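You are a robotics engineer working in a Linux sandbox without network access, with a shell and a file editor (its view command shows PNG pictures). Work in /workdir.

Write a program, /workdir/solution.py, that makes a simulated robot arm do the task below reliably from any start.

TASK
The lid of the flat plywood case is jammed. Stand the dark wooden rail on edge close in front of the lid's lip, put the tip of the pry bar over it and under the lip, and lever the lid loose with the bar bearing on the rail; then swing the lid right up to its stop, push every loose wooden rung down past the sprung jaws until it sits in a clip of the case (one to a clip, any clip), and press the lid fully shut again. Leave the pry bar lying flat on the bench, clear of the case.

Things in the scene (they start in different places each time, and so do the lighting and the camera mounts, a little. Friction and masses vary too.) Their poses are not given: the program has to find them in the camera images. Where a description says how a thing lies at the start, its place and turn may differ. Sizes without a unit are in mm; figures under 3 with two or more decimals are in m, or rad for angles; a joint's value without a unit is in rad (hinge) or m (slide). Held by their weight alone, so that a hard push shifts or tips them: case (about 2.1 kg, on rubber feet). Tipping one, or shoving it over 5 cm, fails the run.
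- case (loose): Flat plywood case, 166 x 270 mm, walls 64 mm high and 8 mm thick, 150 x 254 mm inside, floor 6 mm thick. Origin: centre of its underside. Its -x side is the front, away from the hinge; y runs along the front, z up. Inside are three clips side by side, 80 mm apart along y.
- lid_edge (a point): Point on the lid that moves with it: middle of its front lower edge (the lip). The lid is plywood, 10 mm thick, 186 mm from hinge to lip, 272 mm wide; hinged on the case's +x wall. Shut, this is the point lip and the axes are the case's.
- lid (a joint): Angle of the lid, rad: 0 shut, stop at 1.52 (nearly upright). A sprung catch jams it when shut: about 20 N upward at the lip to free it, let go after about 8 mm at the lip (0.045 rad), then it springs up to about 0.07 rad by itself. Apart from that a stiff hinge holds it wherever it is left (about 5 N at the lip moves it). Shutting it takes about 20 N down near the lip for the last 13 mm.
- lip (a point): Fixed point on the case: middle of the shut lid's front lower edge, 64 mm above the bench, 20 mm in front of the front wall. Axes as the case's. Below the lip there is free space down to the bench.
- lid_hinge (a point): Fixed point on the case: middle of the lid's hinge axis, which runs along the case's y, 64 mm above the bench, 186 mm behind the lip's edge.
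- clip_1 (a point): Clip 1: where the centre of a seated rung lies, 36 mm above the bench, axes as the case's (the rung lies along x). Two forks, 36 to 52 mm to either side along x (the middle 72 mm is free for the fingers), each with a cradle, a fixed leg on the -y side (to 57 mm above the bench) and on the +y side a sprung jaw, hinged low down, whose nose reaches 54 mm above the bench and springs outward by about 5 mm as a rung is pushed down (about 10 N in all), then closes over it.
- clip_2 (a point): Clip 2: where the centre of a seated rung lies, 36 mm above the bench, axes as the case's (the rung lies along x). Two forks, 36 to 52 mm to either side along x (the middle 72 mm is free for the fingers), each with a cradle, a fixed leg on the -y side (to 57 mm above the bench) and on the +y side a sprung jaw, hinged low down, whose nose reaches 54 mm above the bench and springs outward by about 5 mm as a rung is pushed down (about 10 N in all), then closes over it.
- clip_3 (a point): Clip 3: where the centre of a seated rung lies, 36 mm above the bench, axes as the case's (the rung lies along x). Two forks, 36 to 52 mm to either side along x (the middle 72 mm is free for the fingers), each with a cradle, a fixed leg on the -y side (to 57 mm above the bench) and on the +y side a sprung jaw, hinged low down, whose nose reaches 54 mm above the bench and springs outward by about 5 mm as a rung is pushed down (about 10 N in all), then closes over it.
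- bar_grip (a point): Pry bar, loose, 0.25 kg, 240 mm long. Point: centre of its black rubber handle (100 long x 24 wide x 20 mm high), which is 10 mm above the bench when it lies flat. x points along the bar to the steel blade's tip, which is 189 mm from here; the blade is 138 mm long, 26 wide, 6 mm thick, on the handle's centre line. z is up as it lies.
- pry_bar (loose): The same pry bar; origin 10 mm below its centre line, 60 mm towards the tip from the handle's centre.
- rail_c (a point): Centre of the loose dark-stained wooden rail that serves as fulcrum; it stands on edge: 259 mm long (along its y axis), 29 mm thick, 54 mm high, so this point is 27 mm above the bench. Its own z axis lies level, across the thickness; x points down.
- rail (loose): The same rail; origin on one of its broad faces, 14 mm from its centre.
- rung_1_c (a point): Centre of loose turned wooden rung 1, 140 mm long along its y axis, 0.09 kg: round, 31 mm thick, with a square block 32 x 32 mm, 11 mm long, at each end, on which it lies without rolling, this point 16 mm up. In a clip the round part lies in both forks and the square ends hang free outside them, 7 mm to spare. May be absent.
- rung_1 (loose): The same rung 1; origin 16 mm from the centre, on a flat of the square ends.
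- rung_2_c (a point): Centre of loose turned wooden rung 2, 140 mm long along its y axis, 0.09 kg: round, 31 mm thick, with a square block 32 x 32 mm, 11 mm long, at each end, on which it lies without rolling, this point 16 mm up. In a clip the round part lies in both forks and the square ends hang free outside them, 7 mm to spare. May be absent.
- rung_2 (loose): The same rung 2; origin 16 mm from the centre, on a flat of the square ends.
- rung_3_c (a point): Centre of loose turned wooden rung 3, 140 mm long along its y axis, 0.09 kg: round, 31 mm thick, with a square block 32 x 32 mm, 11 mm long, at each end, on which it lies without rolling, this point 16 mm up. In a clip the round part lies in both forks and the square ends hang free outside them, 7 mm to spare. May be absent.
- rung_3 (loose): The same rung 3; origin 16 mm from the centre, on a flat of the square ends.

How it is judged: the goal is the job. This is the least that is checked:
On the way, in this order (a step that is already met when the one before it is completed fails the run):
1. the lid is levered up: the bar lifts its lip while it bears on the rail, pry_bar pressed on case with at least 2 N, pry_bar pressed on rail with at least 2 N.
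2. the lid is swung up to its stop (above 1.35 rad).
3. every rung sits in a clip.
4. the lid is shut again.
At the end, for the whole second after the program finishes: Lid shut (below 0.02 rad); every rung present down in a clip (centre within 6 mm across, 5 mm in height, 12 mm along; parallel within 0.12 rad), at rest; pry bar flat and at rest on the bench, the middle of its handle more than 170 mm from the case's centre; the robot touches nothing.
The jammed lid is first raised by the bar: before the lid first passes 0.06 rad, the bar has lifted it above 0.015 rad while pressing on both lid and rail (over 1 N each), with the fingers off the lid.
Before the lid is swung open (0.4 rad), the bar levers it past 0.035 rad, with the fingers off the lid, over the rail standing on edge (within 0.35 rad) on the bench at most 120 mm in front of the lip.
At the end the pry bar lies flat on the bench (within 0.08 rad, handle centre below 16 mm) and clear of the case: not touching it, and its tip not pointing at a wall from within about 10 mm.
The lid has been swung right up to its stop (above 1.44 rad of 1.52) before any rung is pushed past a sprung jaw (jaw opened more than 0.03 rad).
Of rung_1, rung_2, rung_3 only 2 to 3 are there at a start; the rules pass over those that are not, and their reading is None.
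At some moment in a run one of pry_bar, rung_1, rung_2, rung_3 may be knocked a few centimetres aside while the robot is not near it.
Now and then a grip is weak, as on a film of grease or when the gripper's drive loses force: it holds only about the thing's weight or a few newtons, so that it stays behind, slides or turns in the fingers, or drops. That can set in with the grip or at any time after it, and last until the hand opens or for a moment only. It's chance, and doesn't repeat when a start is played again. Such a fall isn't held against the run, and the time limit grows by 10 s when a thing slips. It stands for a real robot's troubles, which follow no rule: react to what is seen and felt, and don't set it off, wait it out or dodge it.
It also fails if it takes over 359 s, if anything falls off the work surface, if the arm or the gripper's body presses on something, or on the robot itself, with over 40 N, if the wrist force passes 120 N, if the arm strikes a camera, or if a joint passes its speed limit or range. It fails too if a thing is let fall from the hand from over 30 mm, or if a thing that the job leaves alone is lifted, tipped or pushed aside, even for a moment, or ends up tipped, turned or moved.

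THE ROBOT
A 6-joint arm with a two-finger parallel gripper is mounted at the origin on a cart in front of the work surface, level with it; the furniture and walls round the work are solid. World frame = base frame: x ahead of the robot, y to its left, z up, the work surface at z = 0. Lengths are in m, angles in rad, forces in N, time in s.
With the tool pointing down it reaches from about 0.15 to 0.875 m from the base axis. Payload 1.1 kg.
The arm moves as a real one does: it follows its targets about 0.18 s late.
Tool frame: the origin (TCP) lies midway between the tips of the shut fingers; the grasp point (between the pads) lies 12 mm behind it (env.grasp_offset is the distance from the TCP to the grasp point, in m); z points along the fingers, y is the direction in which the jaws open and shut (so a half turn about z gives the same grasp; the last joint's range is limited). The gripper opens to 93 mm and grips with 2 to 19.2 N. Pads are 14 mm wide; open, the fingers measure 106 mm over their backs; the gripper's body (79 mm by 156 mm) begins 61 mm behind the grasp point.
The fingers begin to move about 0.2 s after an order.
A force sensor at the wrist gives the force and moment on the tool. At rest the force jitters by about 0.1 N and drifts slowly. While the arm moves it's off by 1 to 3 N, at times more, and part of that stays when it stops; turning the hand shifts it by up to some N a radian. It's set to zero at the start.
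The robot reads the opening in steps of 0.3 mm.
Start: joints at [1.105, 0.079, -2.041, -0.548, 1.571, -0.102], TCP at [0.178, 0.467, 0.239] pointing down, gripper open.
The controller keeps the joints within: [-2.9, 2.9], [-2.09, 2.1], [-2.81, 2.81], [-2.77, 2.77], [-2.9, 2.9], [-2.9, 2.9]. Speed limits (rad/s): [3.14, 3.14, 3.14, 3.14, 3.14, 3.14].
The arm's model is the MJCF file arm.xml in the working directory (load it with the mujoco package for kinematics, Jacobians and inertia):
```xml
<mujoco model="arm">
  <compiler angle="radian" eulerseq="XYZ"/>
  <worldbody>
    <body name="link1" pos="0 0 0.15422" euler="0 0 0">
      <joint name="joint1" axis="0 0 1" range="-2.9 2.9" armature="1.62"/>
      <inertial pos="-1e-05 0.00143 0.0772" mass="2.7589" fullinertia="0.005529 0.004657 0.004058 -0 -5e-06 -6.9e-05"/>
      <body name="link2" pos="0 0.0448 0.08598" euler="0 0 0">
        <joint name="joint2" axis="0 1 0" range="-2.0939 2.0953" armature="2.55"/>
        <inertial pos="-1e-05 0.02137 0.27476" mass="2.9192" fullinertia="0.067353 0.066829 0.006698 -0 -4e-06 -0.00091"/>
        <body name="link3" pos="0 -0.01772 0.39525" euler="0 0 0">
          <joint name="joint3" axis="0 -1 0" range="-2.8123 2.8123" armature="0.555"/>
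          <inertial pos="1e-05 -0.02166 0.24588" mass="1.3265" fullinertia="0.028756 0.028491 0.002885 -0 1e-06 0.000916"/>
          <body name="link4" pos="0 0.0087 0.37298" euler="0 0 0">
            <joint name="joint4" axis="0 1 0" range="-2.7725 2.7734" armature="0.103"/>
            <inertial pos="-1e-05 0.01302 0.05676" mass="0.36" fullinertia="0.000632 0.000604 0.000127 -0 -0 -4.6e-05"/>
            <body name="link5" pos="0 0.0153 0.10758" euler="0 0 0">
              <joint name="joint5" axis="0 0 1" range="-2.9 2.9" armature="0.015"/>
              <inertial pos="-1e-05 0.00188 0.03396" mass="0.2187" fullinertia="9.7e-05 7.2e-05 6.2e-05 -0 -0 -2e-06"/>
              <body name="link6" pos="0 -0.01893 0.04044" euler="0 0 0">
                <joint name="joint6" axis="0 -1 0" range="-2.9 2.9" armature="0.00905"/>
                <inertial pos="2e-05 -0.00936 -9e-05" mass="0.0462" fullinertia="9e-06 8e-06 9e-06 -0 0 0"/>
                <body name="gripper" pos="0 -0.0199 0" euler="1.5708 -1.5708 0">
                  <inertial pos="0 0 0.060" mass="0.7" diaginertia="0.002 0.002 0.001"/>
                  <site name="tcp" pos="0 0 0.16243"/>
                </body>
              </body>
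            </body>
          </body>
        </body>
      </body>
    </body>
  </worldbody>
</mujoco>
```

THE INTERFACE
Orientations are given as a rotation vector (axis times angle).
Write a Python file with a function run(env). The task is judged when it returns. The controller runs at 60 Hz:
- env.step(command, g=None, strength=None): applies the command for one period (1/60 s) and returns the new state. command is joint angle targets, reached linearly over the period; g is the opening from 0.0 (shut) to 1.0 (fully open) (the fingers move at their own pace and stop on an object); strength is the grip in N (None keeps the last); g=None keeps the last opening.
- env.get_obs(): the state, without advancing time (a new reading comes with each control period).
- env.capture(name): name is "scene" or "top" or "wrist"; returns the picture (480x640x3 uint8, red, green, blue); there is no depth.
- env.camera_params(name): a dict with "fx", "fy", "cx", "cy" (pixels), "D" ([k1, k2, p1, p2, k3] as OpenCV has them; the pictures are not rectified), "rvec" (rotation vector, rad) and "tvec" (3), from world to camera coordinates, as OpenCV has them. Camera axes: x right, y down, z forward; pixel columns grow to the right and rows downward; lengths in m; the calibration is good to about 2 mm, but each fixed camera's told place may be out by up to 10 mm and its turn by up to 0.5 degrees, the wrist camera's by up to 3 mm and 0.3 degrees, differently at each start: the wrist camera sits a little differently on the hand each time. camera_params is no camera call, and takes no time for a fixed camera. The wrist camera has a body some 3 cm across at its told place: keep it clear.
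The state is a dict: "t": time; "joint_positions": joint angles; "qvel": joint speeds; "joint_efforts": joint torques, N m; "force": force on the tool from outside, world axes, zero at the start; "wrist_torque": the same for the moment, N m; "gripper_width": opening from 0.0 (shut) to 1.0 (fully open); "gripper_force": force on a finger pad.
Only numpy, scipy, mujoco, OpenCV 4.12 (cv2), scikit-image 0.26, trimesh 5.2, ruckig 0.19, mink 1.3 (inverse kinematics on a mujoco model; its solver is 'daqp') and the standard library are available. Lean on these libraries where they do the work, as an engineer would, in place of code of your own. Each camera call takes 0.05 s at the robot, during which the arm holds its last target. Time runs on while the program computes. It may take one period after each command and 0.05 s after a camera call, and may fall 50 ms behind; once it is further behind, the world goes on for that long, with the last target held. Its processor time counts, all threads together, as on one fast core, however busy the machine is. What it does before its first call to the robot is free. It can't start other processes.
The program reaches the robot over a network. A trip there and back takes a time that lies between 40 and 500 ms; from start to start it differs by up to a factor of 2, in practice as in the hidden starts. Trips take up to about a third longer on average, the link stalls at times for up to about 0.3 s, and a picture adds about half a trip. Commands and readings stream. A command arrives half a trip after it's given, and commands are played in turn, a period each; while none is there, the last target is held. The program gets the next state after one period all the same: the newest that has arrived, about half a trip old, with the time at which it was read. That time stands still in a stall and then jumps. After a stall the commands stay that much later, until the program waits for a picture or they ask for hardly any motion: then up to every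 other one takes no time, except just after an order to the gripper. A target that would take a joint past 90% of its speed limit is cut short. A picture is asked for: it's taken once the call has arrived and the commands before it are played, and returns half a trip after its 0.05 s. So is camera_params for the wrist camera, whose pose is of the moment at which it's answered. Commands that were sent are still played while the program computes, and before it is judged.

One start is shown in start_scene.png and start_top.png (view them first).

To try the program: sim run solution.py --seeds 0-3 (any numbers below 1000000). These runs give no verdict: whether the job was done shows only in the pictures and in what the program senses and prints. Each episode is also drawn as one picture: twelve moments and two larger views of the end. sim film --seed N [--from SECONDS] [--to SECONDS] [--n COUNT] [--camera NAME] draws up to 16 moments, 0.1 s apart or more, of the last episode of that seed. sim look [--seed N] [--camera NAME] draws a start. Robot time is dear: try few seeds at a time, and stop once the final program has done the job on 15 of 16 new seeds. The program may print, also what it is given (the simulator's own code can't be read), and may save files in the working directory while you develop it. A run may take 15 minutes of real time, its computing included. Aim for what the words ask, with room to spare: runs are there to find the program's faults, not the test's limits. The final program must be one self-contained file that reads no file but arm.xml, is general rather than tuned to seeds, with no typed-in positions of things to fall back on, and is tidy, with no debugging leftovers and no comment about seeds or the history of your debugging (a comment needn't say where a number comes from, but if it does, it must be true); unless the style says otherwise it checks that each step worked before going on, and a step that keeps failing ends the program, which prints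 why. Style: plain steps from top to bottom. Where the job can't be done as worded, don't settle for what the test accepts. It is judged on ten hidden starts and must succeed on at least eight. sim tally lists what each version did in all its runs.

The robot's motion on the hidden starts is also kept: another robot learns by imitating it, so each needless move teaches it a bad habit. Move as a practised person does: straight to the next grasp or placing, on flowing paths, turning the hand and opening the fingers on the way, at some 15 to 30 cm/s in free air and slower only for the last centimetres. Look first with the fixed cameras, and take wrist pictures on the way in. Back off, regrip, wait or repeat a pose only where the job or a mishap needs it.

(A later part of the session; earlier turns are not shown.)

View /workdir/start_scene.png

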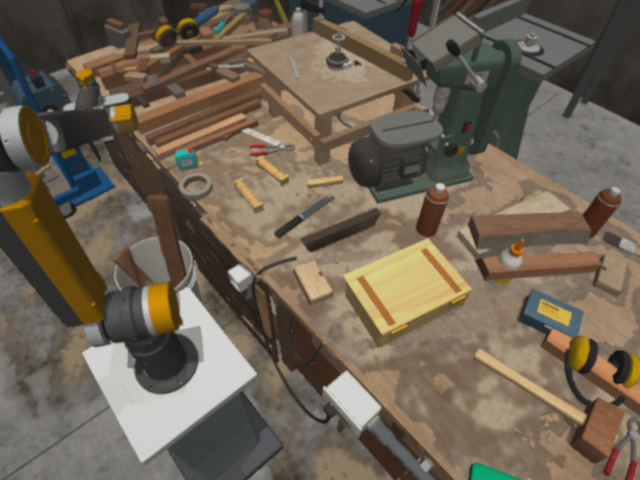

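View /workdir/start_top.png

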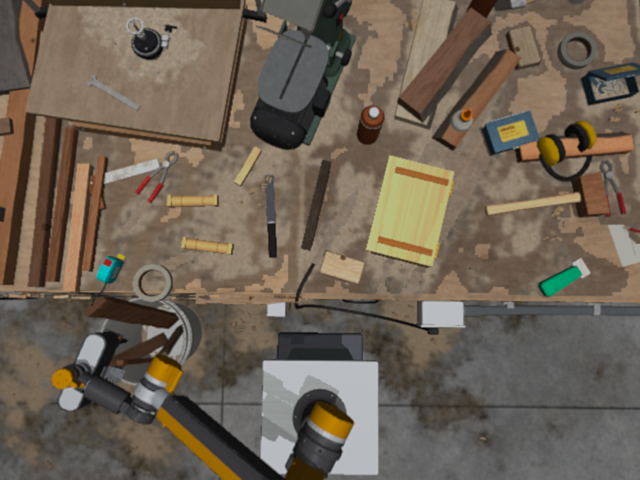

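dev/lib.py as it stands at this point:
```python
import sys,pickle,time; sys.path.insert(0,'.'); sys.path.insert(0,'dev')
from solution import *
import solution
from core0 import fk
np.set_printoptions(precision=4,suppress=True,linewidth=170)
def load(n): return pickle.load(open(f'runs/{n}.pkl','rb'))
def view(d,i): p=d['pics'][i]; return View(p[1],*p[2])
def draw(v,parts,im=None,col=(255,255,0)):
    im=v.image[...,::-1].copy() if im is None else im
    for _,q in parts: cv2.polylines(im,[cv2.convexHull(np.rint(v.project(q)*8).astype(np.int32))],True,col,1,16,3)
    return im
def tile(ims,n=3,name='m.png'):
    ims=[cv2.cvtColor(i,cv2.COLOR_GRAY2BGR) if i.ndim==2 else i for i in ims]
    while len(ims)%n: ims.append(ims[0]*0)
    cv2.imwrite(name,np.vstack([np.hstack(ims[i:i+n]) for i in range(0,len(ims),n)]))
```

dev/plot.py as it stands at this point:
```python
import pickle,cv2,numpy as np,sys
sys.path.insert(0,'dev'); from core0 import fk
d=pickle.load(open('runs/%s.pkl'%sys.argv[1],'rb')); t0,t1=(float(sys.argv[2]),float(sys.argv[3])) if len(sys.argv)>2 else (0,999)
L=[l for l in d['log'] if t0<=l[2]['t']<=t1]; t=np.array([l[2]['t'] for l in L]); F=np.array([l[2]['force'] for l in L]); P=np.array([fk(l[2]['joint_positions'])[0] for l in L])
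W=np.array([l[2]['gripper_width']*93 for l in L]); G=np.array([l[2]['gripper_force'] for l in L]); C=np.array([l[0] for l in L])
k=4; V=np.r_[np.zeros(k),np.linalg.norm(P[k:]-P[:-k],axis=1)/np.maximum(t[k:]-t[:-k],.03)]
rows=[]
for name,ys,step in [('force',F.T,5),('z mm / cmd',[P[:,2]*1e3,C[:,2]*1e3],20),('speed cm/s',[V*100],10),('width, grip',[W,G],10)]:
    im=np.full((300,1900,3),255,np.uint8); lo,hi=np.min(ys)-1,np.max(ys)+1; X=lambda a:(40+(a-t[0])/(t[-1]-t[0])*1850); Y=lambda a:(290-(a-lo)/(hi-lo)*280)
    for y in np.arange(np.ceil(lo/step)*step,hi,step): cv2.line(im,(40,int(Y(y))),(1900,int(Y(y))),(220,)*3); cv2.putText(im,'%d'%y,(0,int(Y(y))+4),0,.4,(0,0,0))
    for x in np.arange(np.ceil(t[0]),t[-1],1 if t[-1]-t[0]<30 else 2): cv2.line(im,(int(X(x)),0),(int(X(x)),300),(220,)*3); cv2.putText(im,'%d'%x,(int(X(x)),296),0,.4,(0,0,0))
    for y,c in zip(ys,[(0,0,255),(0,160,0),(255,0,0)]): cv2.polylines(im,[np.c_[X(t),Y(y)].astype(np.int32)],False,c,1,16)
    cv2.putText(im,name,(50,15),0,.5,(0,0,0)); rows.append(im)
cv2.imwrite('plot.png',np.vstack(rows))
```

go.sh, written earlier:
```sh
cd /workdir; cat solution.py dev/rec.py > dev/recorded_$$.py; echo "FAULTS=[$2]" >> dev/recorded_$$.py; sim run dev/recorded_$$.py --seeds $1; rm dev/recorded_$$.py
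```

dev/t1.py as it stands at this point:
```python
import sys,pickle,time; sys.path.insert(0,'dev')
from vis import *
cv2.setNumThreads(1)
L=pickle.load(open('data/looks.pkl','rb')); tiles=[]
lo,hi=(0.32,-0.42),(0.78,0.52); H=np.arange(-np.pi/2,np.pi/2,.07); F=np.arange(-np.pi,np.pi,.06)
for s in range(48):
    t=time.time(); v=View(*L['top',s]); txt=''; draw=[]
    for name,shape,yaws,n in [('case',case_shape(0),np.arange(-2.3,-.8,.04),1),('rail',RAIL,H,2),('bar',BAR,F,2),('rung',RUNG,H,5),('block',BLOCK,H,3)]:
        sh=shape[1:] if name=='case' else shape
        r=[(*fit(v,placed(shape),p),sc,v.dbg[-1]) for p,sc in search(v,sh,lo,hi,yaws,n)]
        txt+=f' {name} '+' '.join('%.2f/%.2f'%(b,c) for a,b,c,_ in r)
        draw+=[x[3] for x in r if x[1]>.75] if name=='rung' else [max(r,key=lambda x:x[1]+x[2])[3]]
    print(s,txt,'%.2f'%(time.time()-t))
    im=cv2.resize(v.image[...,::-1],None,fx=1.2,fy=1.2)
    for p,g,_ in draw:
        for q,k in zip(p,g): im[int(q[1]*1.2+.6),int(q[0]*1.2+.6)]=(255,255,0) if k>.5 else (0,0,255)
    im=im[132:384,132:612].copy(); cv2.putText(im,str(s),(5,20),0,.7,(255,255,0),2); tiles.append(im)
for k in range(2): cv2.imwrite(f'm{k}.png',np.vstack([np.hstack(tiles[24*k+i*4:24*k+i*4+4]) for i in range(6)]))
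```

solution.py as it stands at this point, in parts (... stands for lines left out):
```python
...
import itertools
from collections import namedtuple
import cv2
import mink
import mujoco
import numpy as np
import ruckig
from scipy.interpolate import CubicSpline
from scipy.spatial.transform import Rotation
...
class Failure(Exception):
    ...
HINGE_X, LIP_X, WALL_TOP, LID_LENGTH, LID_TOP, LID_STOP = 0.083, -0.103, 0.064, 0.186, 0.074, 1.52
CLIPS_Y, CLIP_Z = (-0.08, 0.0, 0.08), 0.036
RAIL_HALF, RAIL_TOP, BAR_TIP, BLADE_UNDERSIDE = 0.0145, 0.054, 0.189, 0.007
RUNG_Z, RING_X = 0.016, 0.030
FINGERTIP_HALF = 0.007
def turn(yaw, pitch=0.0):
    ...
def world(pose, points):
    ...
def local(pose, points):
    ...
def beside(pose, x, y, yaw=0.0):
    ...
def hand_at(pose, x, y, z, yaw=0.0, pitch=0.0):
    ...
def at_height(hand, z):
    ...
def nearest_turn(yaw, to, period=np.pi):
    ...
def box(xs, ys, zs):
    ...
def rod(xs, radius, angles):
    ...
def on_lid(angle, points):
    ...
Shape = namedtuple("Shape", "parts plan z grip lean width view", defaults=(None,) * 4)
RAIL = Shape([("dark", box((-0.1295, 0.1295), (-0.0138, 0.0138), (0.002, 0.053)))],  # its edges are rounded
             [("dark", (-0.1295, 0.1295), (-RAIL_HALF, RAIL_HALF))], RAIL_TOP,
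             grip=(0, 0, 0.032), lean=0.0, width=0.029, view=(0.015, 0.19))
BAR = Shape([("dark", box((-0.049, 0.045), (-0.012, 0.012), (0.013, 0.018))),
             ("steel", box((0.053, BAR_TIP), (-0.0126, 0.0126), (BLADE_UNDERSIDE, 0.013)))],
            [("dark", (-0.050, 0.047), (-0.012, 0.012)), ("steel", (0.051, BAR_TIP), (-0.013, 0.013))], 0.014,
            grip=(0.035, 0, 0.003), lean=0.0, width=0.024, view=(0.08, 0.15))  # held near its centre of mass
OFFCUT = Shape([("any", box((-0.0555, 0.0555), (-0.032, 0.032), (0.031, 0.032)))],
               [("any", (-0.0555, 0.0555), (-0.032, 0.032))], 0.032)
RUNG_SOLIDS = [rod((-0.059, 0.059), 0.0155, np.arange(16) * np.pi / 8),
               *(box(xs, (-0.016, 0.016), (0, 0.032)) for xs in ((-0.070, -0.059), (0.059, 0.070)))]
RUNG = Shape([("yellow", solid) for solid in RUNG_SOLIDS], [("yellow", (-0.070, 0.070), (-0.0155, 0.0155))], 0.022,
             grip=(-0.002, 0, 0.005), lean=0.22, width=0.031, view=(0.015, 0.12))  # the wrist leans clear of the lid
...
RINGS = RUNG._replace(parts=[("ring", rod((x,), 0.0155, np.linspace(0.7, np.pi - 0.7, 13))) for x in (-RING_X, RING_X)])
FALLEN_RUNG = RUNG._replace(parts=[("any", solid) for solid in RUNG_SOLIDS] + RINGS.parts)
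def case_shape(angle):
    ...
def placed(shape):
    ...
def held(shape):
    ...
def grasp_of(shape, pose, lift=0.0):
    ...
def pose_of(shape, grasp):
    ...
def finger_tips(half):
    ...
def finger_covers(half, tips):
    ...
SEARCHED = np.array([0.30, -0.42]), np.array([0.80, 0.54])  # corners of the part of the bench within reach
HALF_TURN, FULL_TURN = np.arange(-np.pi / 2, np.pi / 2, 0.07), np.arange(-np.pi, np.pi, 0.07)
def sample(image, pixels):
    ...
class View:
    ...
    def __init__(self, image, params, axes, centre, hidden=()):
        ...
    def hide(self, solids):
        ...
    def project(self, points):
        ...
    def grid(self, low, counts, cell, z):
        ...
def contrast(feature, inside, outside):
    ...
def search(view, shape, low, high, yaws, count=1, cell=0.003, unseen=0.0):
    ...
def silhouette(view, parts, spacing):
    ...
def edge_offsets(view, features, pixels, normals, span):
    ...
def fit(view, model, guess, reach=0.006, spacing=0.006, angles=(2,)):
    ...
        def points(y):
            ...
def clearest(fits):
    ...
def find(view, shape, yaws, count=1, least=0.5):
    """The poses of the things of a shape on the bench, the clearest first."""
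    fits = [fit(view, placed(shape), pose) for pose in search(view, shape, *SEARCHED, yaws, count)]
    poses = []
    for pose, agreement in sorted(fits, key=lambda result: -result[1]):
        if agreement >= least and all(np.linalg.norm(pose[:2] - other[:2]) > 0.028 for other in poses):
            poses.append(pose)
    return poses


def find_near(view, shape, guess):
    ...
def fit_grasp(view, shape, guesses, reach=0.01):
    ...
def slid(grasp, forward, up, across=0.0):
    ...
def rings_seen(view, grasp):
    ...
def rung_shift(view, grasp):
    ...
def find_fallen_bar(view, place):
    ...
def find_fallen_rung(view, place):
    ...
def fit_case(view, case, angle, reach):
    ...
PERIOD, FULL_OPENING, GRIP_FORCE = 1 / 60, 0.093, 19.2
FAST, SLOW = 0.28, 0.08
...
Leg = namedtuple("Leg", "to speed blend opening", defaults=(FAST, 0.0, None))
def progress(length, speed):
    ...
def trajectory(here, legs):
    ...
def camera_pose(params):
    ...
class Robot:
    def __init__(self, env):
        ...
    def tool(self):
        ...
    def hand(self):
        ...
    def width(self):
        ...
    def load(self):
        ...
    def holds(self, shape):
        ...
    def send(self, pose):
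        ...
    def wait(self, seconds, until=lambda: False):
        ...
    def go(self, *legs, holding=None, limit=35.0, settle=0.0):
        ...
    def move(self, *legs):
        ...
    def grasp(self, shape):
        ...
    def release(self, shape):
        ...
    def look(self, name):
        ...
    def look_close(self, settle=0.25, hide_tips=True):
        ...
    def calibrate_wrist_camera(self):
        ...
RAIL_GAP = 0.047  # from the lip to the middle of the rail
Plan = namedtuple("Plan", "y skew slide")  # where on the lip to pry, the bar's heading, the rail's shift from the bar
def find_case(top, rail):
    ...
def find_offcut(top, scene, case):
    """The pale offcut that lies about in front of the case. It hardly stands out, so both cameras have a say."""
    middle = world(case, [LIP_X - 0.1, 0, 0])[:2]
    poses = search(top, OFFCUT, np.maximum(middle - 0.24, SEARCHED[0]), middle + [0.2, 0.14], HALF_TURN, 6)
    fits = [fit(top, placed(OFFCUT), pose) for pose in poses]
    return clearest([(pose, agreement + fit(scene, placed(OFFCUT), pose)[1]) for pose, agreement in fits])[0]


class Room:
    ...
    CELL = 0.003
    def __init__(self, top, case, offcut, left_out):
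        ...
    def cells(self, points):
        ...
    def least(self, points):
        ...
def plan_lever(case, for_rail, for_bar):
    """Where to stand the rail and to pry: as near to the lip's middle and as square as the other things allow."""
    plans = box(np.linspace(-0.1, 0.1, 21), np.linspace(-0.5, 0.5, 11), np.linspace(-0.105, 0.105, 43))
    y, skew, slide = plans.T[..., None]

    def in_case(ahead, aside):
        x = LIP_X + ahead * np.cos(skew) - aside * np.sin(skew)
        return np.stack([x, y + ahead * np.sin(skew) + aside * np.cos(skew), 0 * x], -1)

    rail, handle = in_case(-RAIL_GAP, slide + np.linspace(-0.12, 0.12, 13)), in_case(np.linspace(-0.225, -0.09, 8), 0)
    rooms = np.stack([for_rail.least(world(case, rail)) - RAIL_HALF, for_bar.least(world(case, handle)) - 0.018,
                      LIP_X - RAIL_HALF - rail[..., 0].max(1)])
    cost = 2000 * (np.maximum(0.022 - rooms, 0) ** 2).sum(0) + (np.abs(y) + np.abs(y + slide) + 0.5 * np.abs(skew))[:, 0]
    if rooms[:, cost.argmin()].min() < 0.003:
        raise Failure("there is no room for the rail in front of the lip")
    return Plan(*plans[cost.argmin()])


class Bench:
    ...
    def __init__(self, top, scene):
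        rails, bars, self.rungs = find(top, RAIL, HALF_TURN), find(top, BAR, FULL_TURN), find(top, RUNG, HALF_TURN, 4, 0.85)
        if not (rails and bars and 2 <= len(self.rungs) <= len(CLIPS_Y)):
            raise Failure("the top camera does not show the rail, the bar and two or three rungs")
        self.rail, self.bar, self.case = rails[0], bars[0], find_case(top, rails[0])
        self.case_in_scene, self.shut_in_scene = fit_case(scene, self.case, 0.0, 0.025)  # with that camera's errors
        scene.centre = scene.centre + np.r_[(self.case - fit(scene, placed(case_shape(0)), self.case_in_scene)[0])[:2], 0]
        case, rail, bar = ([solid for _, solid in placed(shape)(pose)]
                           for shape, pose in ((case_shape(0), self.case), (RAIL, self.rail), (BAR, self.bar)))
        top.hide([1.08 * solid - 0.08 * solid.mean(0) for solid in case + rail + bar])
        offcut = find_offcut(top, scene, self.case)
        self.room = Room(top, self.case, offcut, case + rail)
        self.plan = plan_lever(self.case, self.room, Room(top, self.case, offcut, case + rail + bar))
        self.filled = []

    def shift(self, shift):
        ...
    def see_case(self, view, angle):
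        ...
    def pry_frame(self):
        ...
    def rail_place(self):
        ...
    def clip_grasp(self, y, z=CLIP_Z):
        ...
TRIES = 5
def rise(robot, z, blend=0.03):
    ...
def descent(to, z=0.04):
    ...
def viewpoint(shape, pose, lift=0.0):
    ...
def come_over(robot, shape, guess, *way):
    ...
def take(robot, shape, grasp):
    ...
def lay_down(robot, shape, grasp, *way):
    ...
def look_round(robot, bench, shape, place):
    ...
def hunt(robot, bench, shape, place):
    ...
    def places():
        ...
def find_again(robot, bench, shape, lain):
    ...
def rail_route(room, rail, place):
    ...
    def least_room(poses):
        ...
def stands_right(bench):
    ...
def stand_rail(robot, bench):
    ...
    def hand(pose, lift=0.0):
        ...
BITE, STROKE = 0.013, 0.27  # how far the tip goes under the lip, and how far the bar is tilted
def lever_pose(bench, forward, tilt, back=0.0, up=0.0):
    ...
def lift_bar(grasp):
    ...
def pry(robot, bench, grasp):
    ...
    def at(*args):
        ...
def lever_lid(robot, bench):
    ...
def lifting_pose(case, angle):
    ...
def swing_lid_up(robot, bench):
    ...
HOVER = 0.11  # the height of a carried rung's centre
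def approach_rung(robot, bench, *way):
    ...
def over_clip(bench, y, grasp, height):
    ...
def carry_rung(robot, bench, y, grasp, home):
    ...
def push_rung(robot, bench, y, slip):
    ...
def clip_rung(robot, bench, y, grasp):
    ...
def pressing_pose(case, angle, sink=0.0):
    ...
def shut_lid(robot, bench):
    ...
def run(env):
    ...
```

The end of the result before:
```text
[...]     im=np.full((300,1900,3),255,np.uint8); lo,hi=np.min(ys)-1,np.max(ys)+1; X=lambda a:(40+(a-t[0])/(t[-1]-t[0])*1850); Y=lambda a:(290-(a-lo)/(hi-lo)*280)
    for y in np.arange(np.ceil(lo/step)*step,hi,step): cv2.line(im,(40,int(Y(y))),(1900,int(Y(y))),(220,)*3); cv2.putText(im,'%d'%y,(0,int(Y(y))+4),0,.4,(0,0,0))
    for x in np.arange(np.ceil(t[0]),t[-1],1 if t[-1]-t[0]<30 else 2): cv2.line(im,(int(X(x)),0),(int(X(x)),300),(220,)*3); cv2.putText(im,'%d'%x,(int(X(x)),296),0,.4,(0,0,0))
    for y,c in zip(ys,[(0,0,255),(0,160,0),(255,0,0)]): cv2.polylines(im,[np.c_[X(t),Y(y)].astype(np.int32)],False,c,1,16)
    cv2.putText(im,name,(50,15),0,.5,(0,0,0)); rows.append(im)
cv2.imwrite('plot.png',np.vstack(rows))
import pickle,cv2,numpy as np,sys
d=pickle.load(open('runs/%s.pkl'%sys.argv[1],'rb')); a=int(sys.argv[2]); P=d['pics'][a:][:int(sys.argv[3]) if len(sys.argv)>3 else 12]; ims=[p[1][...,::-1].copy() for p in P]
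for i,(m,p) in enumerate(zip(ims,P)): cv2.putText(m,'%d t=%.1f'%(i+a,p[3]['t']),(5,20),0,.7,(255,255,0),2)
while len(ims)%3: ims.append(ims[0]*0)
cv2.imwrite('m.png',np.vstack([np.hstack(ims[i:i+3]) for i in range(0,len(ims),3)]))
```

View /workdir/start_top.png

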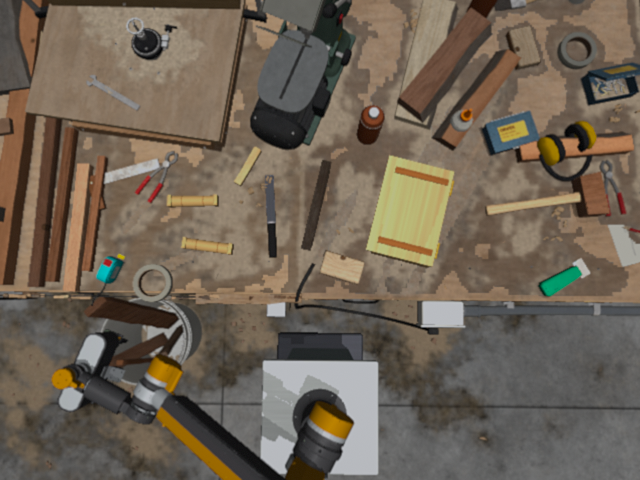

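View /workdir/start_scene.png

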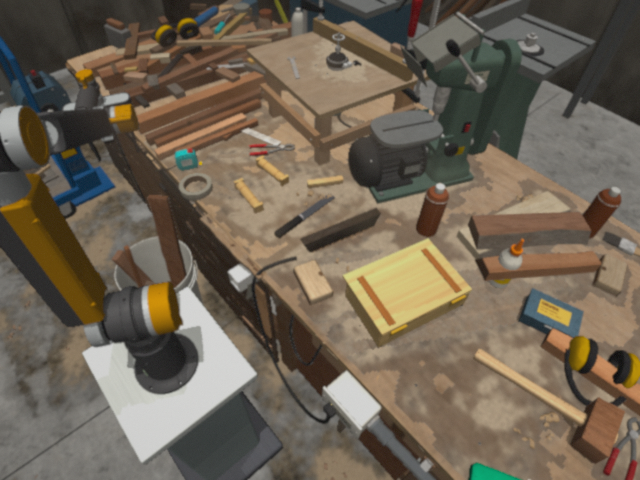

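```bash
cd /workdir && python - <<'E'
s=open('solution.py').read()
def rep(a,b):
    global s
    assert s.count(a)==1,(a,s.count(a)); s=s.replace(a,b)
rep("""    rooms = np.stack([for_rail.least(world(case, rail)) - RAIL_HALF, for_bar.least(world(case, handle)) - 0.018,
                      LIP_X - RAIL_HALF - rail[..., 0].max(1)])
""","""    rooms = np.stack([for_rail.least(world(case, rail)) - RAIL_HALF, for_bar.least(world(case, handle)) - 0.018,
                      LIP_X - RAIL_HALF - rail[..., 0].max(1), world(case, rail)[..., 0].min(1) - SEARCHED[0][0] + 0.03])
""")
rep("""        if agreement >= least and all(np.linalg.norm(pose[:2] - other[:2]) > 0.028 for other in poses):
            poses.append(pose)
""","""        overlaps = any((np.abs(local(other, [*pose[:2], 0])[:2]) < (0.13, 0.025)).all() for other in poses)
        if agreement >= least and not overlaps:
            poses.append(pose)
""")
rep("find(top, RUNG, HALF_TURN, 4, 0.85)","find(top, RUNG, HALF_TURN, 6, 0.85)")
open('solution.py','w').write(s)
E
cat > dev/t16.py <<'E'
from lib import *
L=pickle.load(open('data/looks.pkl','rb'))
def mk(k): im,c=L[k]; return View(im,c,*camera_pose(c))
tiles=[]
fo=solution.find_offcut
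def f2(*a):
    global off; off=fo(*a); return off
solution.find_offcut=f2
for s in map(int,sys.argv[1:]):
    top=mk(('top',s))
    try:
        b=Bench(top,mk(('scene',s))); r,l=rail_route(b.room,b.rail,b.rail_place())
        print(s,len(b.rungs),np.array(b.plan),l,b.rail_place(),off)
    except Failure as e: print(s,e); continue
    im=top.image[...,::-1].copy()
    for sh,p,c in [(RAIL,b.rail_place(),(0,255,0)),(OFFCUT,off,(0,0,255)),(BAR,b.bar,(0,255,255)),(BAR,beside(b.pry_frame(),BITE-BAR_TIP,0),(0,255,0))]+[(RUNG,p,(255,0,0)) for p in b.rungs]: draw(top,placed(sh)(p),im,c)
    im=cv2.resize(im[90:330,150:490],None,fx=1.8,fy=1.8); cv2.putText(im,str(s),(5,20),0,.6,(255,255,0),2); tiles.append(im)
tile(tiles,3,'m0.png')
E
cd /workdir && python dev/t16.py 10 108 111 114 19 44 100 106 64
```

View /workdir/m0.png

```text
10 3 [0.05  0.5   0.105] 0.045 [ 0.7039 -0.0747  0.3273] [ 0.5114 -0.0569 -1.3523]
108 3 [0.08  0.2   0.095] 0.045 [ 0.6893 -0.0664  0.1255] [ 0.5095 -0.0466  1.4323]
111 2 [0.1   0.1   0.085] 0.045 [ 0.6417 -0.0949  0.1774] [ 0.4752 -0.0713  1.3668]
114 3 [0.04  0.1   0.105] 0.045 [ 0.6963 -0.0723  0.2046] [ 0.5058 -0.0698 -1.4127]
19 2 [-0.1  0.1  0.1] 0.01 [ 0.6013 -0.0624 -0.117 ] [ 0.3942 -0.0622  1.274 ]
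44 3 [0.04  0.    0.075] 0.01 [ 0.5736 -0.042   0.2376] [ 0.3942 -0.0116 -1.6345]
100 3 [ 0.     0.    -0.005] 0.01 [ 0.6068 -0.0669 -0.2245] [ 0.8109  0.0575 -0.4141]
106 3 [0. 0. 0.] 0.01 [ 0.5503 -0.1296 -0.0167] [ 0.3197  0.0272 -1.7037]
64 2 [0. 0. 0.] 0.01 [ 0.5741 -0.1157 -0.0888] [ 0.371  -0.0077 -1.488 ]
```

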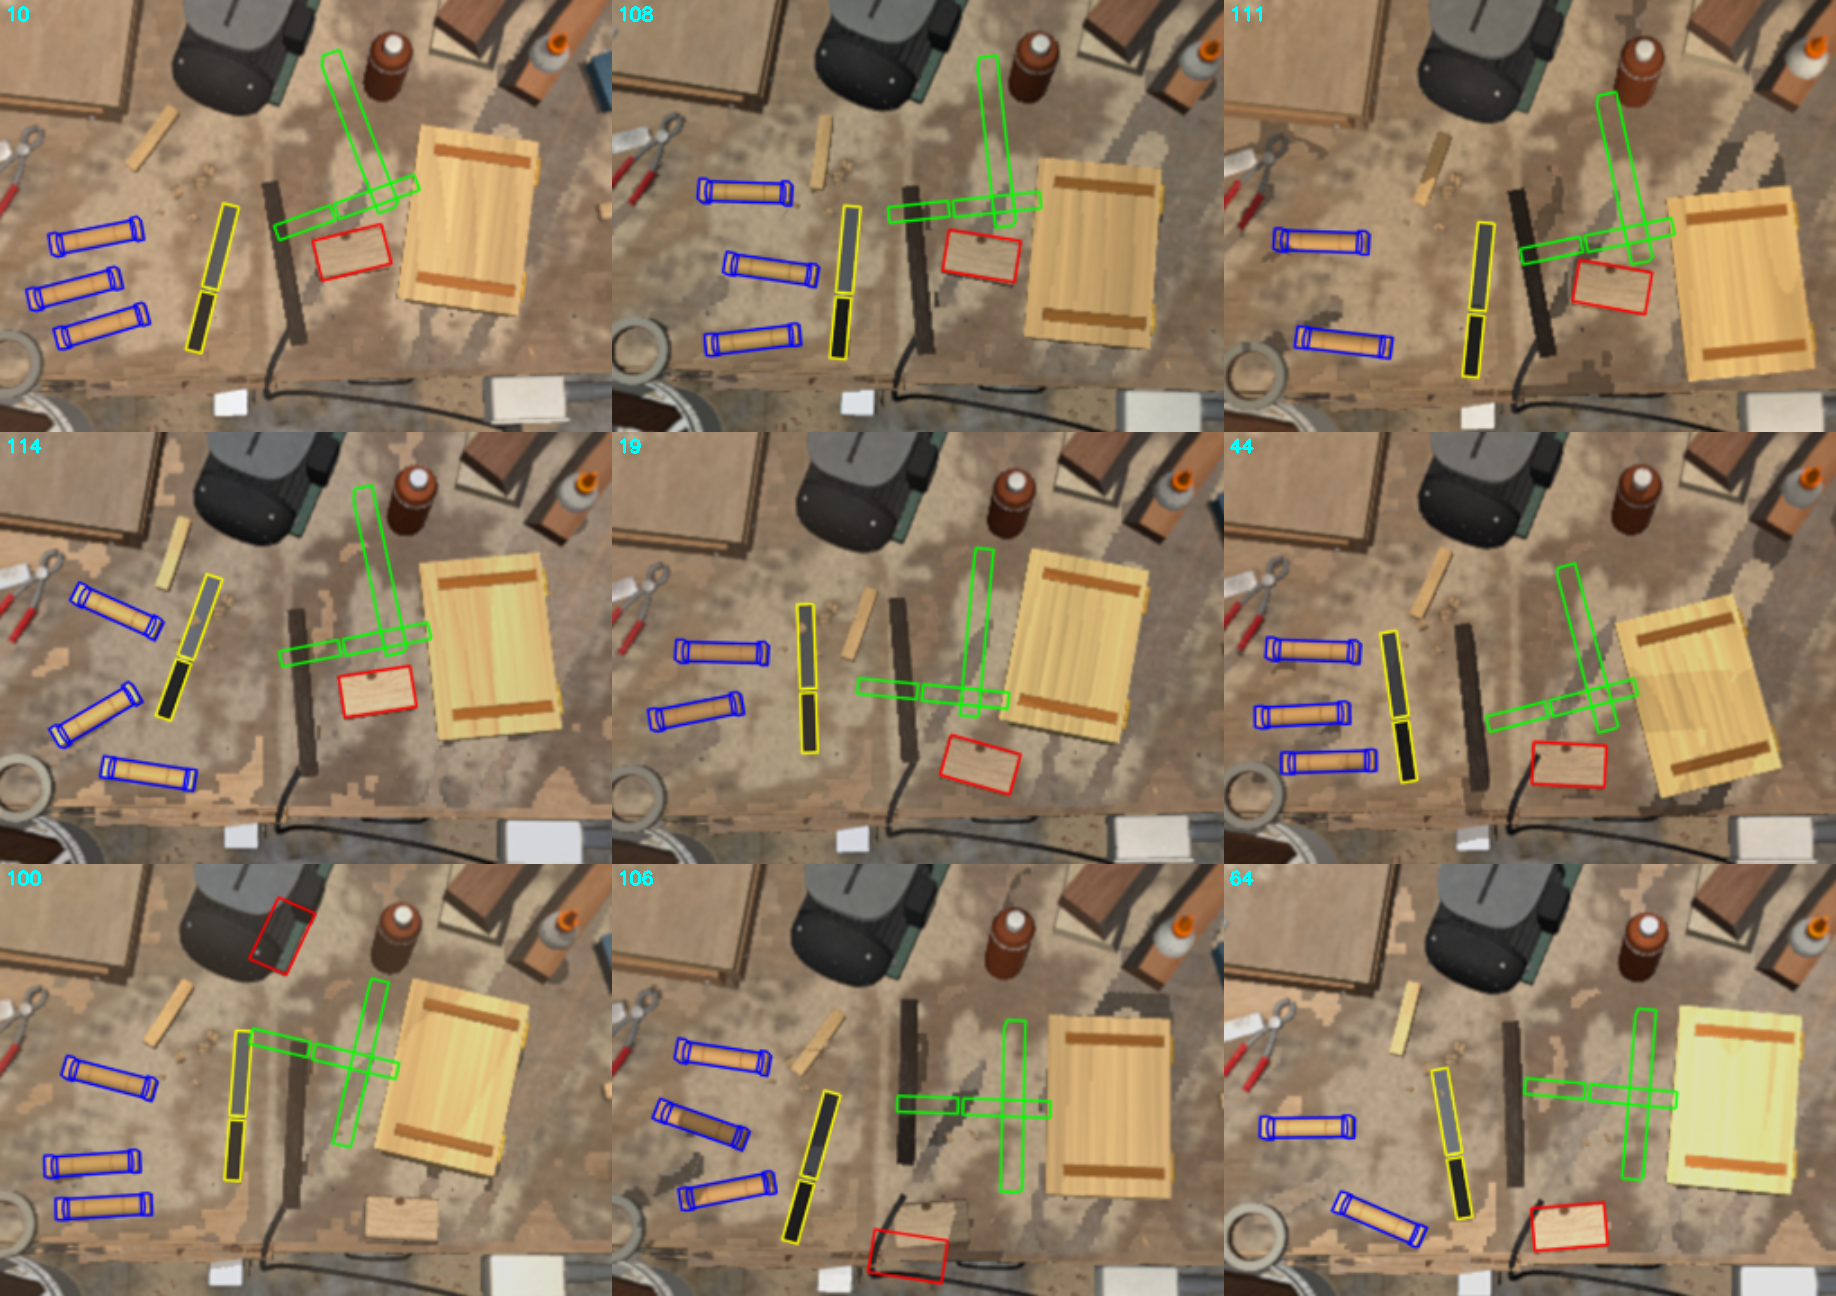

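```bash
cd /workdir && cp solution.py dev/v9.py && python - <<'E'
s=open('solution.py').read()
def rep(a,b):
    global s
    assert s.count(a)==1,(a,s.count(a)); s=s.replace(a,b)
rep("""    middle = world(case, [LIP_X - 0.1, 0, 0])[:2]
    poses = search(top, OFFCUT, np.maximum(middle - 0.24, SEARCHED[0]), middle + [0.2, 0.14], HALF_TURN, 6)
""","""    middle = world(case, [LIP_X - 0.1, 0, 0])[:2]
    poses = search(top, OFFCUT, np.maximum(middle - 0.24, SEARCHED[0] + 0.04), middle + [0.12, 0.14], HALF_TURN, 8)
""")
open('solution.py','w').write(s)
E
cat > dev/t17.py <<'E'
from lib import *
import v9
L=pickle.load(open('data/looks.pkl','rb'))
def mk(k): im,c=L[k]; return View(im,c,*camera_pose(c))
off={}
def hook(m):
    fo=m.find_offcut
    def f2(*a):
        off[m]=fo(*a); return off[m]
    m.find_offcut=f2
hook(solution); hook(v9)
for s in range(int(sys.argv[1]),128,4):
    try:
        b=Bench(mk(('top',s)),mk(('scene',s))); a=v9.Bench(mk(('top',s)),mk(('scene',s)))
    except Exception as e: print(s,e); continue
    if np.linalg.norm(off[v9][:2]-off[solution][:2])>.004: print(s,off[v9],off[solution])
    if b.plan.skew or abs(b.plan.slide)>.06: print('   plan',s,np.array(b.plan))
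E
for i in 0 1 2 3; do python dev/t17.py $i & done; wait
```

```text
   plan 10 [0.05  0.5   0.105]
   plan 14 [0.   0.   0.07]
   plan 22 [0.    0.    0.095]
   plan 34 [0.    0.    0.105]
   plan 54 [0.02 0.   0.1 ]
   plan 70 [0.03  0.    0.105]
106 [ 0.3197  0.0272 -1.7037] [ 0.37   -0.0059 -1.4731]
   plan 114 [0.04  0.1   0.105]
   plan 126 [0.   0.   0.09]
   plan 1 [0.   0.   0.06]
   plan 41 [0.   0.   0.07]
   plan 53 [0.04 0.   0.1 ]
   plan 19 [-0.1  0.1  0.1]
   plan 71 [0.01 0.   0.1 ]
   plan 103 [0.    0.    0.075]
   plan 111 [0.1   0.1   0.085]
   plan 8 [0.    0.    0.065]
   plan 44 [0.04  0.    0.075]
   plan 88 [0.  0.1 0. ]
100 [ 0.8109  0.0575 -0.4141] [ 0.7172  0.0425 -1.5912]
   plan 108 [0.08  0.2   0.095]
   plan 116 [0.   0.   0.09]
```

```bash
cd /workdir && python - <<'E'
s=open('solution.py').read()
def rep(a,b):
    global s
    assert s.count(a)==1,(a,s.count(a)); s=s.replace(a,b)
rep("np.maximum(middle - 0.24, SEARCHED[0] + 0.04), middle","np.r_[SEARCHED[0][0] + 0.04, middle[1] - 0.24], middle")
open('solution.py','w').write(s)
E
for i in 0 1 2 3; do python dev/t17.py $i | grep -v plan & done; wait
sh dev/go.sh 10 "" > o1.txt 2>&1 &
sh dev/go.sh 4 "('pry',1,3.0,'weak')" > o2.txt 2>&1 &
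sh dev/go.sh 19 "('pry',1,2.0,'drop')" > o3.txt 2>&1 &
wait; tail -n 60 o1.txt o2.txt o3.txt
```

```text
106 [ 0.3197  0.0272 -1.7037] [ 0.37   -0.0059 -1.4731]
100 [ 0.8109  0.0575 -0.4141] [ 0.3666 -0.1303 -1.6216]
==> o1.txt <==
seed 10: ran (66.56 s, 0.61 s of it while the program computed)
  peaks (forces smoothed over 0.04 s; joint_speed as a share of its limit): {'wrist_N': 12.27, 'joint_speed': 0.56}
  printed:
    1.2 Plan(y=np.float64(0.06), skew=np.float64(0.5), slide=np.float64(0.105)) [ 0.5586 -0.2544 -1.7464] 3
    9.1 rail [ 0.0001 -0.0001 -0.0045] 1.0
    9.1 case [-0.0006  0.0008 -0.0049] 0.9824911368520636
    15.3 bar slip [ 0.     -0.003  -0.0386]
    20.9 bar laid 0.9074074074074074
    21.2 lid 0.08004443591804834
    29.6 lid 1.5121804730744337
    34.6 rung slip [-0.     -0.0004  0.0004]
    34.6 case [ 0.0011 -0.0001  0.004 ] 0.9848484848484849
    36.8 seat [ 0.0004 -0.0006  0.0003  0.      0.    ]
    45.2 rung slip [ 0.     -0.0003  0.0003]
    45.2 case [-0.0012  0.0013 -0.0009] 1.0
    47.4 seat [ 0.0005 -0.0004  0.0001  0.      0.    ]
    57.0 rung slip [ 0.0005 -0.0001  0.0003]
    57.0 case [ 0.0005 -0.      0.0002] 1.0
    59.2 seat [ 0.0003 -0.0007  0.0003  0.      0.    ]
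    63.8 pressed 0.07373815393127486 [-7.3625  1.2421  9.9595]
    65.1 lid -0.007155826203858335
    65.1 Done: 3 rungs are clipped in and the lid is shut.
    saved runs/32128.pkl
seed 10 drawn, picture: /workdir/pics/film_14_10.png
1 run

==> o2.txt <==
seed 4: ran (65.93 s, 0.47 s of it while the program computed)
  peaks (forces smoothed over 0.04 s; joint_speed as a share of its limit): {'wrist_N': 12.26, 'joint_speed': 0.5}
  printed:
    1.3 Plan(y=np.float64(0.0), skew=np.float64(0.0), slide=np.float64(0.0)) [ 0.5631 -0.2206 -1.785 ] 3
    8.4 rail [0.     0.0004 0.0019] 1.0
    8.4 case [-0.0004 -0.0018  0.0041] 1.0
    14.8 bar slip [-0.     -0.0022 -0.0318]
    15.6 INJECT pry weak
    20.8 bar laid 0.9090909090909091
    21.1 lid 0.10157886836524656
    29.4 lid 1.5029199677182574
    34.4 rung slip [ 0.0002 -0.0005  0.0002]
    34.4 case [ 0.0019 -0.0015  0.0135] 0.9846153846153847
    36.6 seat [ 0.0006 -0.0005  0.0002  0.      0.    ]
    45.2 rung slip [-0.0003 -0.0002  0.0003]
    45.2 case [-0.0014  0.0004 -0.0004] 1.0
    47.5 seat [ 0.0003 -0.0005  0.0002  0.      0.    ]
    56.3 rung slip [ 0.     -0.0006  0.0004]
    56.3 case [ 0.0011 -0.0001 -0.0001] 1.0
    58.5 seat [ 0.0004 -0.0004  0.0001  0.      0.    ]
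    63.1 pressed 0.07373873318610838 [-7.1612  0.5446  9.845 ]
    64.5 lid -0.006097455717758161
    64.5 Done: 3 rungs are clipped in and the lid is shut.
    saved runs/32165.pkl
seed 4 drawn, picture: /workdir/pics/film_13_4.png
1 run

==> o3.txt <==
seed 19: ran (65.16 s, 0.65 s of it while the program computed)
  peaks (forces smoothed over 0.04 s; joint_speed as a share of its limit): {'wrist_N': 12.55, 'joint_speed': 0.48}
  printed:
    1.0 Plan(y=np.float64(-0.1), skew=np.float64(0.10000000000000009), slide=np.float64(0.10000000000000002)) [ 0.5872 -0.22   -1.7836] 2
    7.7 rail [ 0.      0.0003 -0.0003] 1.0
    7.7 case [-0.0003 -0.0015 -0.0151] 1.0
    13.7 INJECT pry drop
    14.1 bar slip [-0.0012 -0.0029 -0.0456]
    15.2 bar laid 0
    18.1 lid 0.010512667099178558
    21.6 bar slip [-0.0014 -0.0036 -0.0269]
    27.4 bar laid 0.9056603773584906
    27.6 lid 0.09866267830944725
    35.6 lid 1.513655854330215
    40.5 rung slip [-0.0007 -0.0004  0.0002]
    40.5 case [-0.0043 -0.0005 -0.0029] 1.0
    42.6 seat [ 0.0003 -0.0005  0.0002  0.      0.    ]
    49.3 seat None
    50.8 found [0.46   0.3509 0.005  1.7394 0.22  ] [-0.1163  0.5852 -0.02    0.3963  0.    ]
    55.8 rung slip [ 0.     -0.0002  0.0001]
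    55.8 case [-0.0003  0.0006 -0.0011] 1.0
    57.9 seat [ 0.0005 -0.0007 -0.      0.      0.    ]
    62.4 pressed 0.07373919412767518 [-7.1488  0.7309  9.7299]
    63.7 lid -0.00601106746105216
    63.7 Done: 2 rungs are clipped in and the lid is shut.
    saved runs/32411.pkl
seed 19 drawn, picture: /workdir/pics/film_15_19.png
1 run
```

View /workdir/pics/film_14_10.png

```bash
cd /workdir && sim tally | tail -4; python dev/plot.py 32128
```

View /workdir/plot.png

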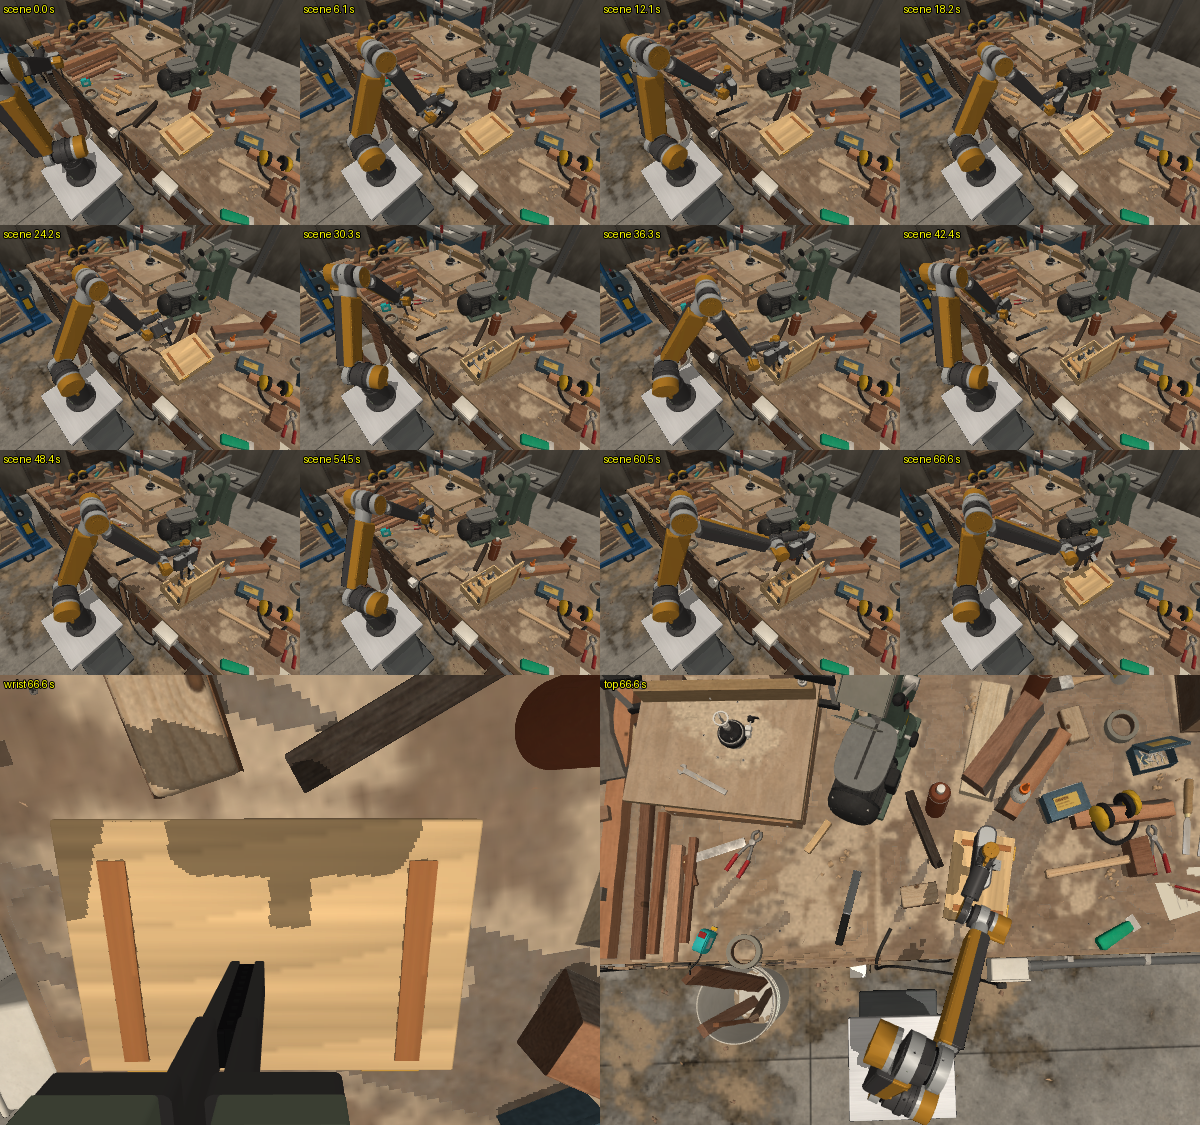

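```text
version 9, dev/recorded_6047.py: 1 runs, on seeds 10; peak wrist force 12 N, highest fall 0 mm, largest shift of a thing to be left alone 0 mm
version 10, dev/recorded_6048.py: 1 runs, on seeds 4; peak wrist force 12 N, highest fall 0 mm, largest shift of a thing to be left alone 0 mm
version 11, dev/recorded_6049.py: 1 runs, on seeds 19; peak wrist force 13 N, highest fall 21 mm, largest shift of a thing to be left alone 0 mm
The program as it stands hasn't run.
```

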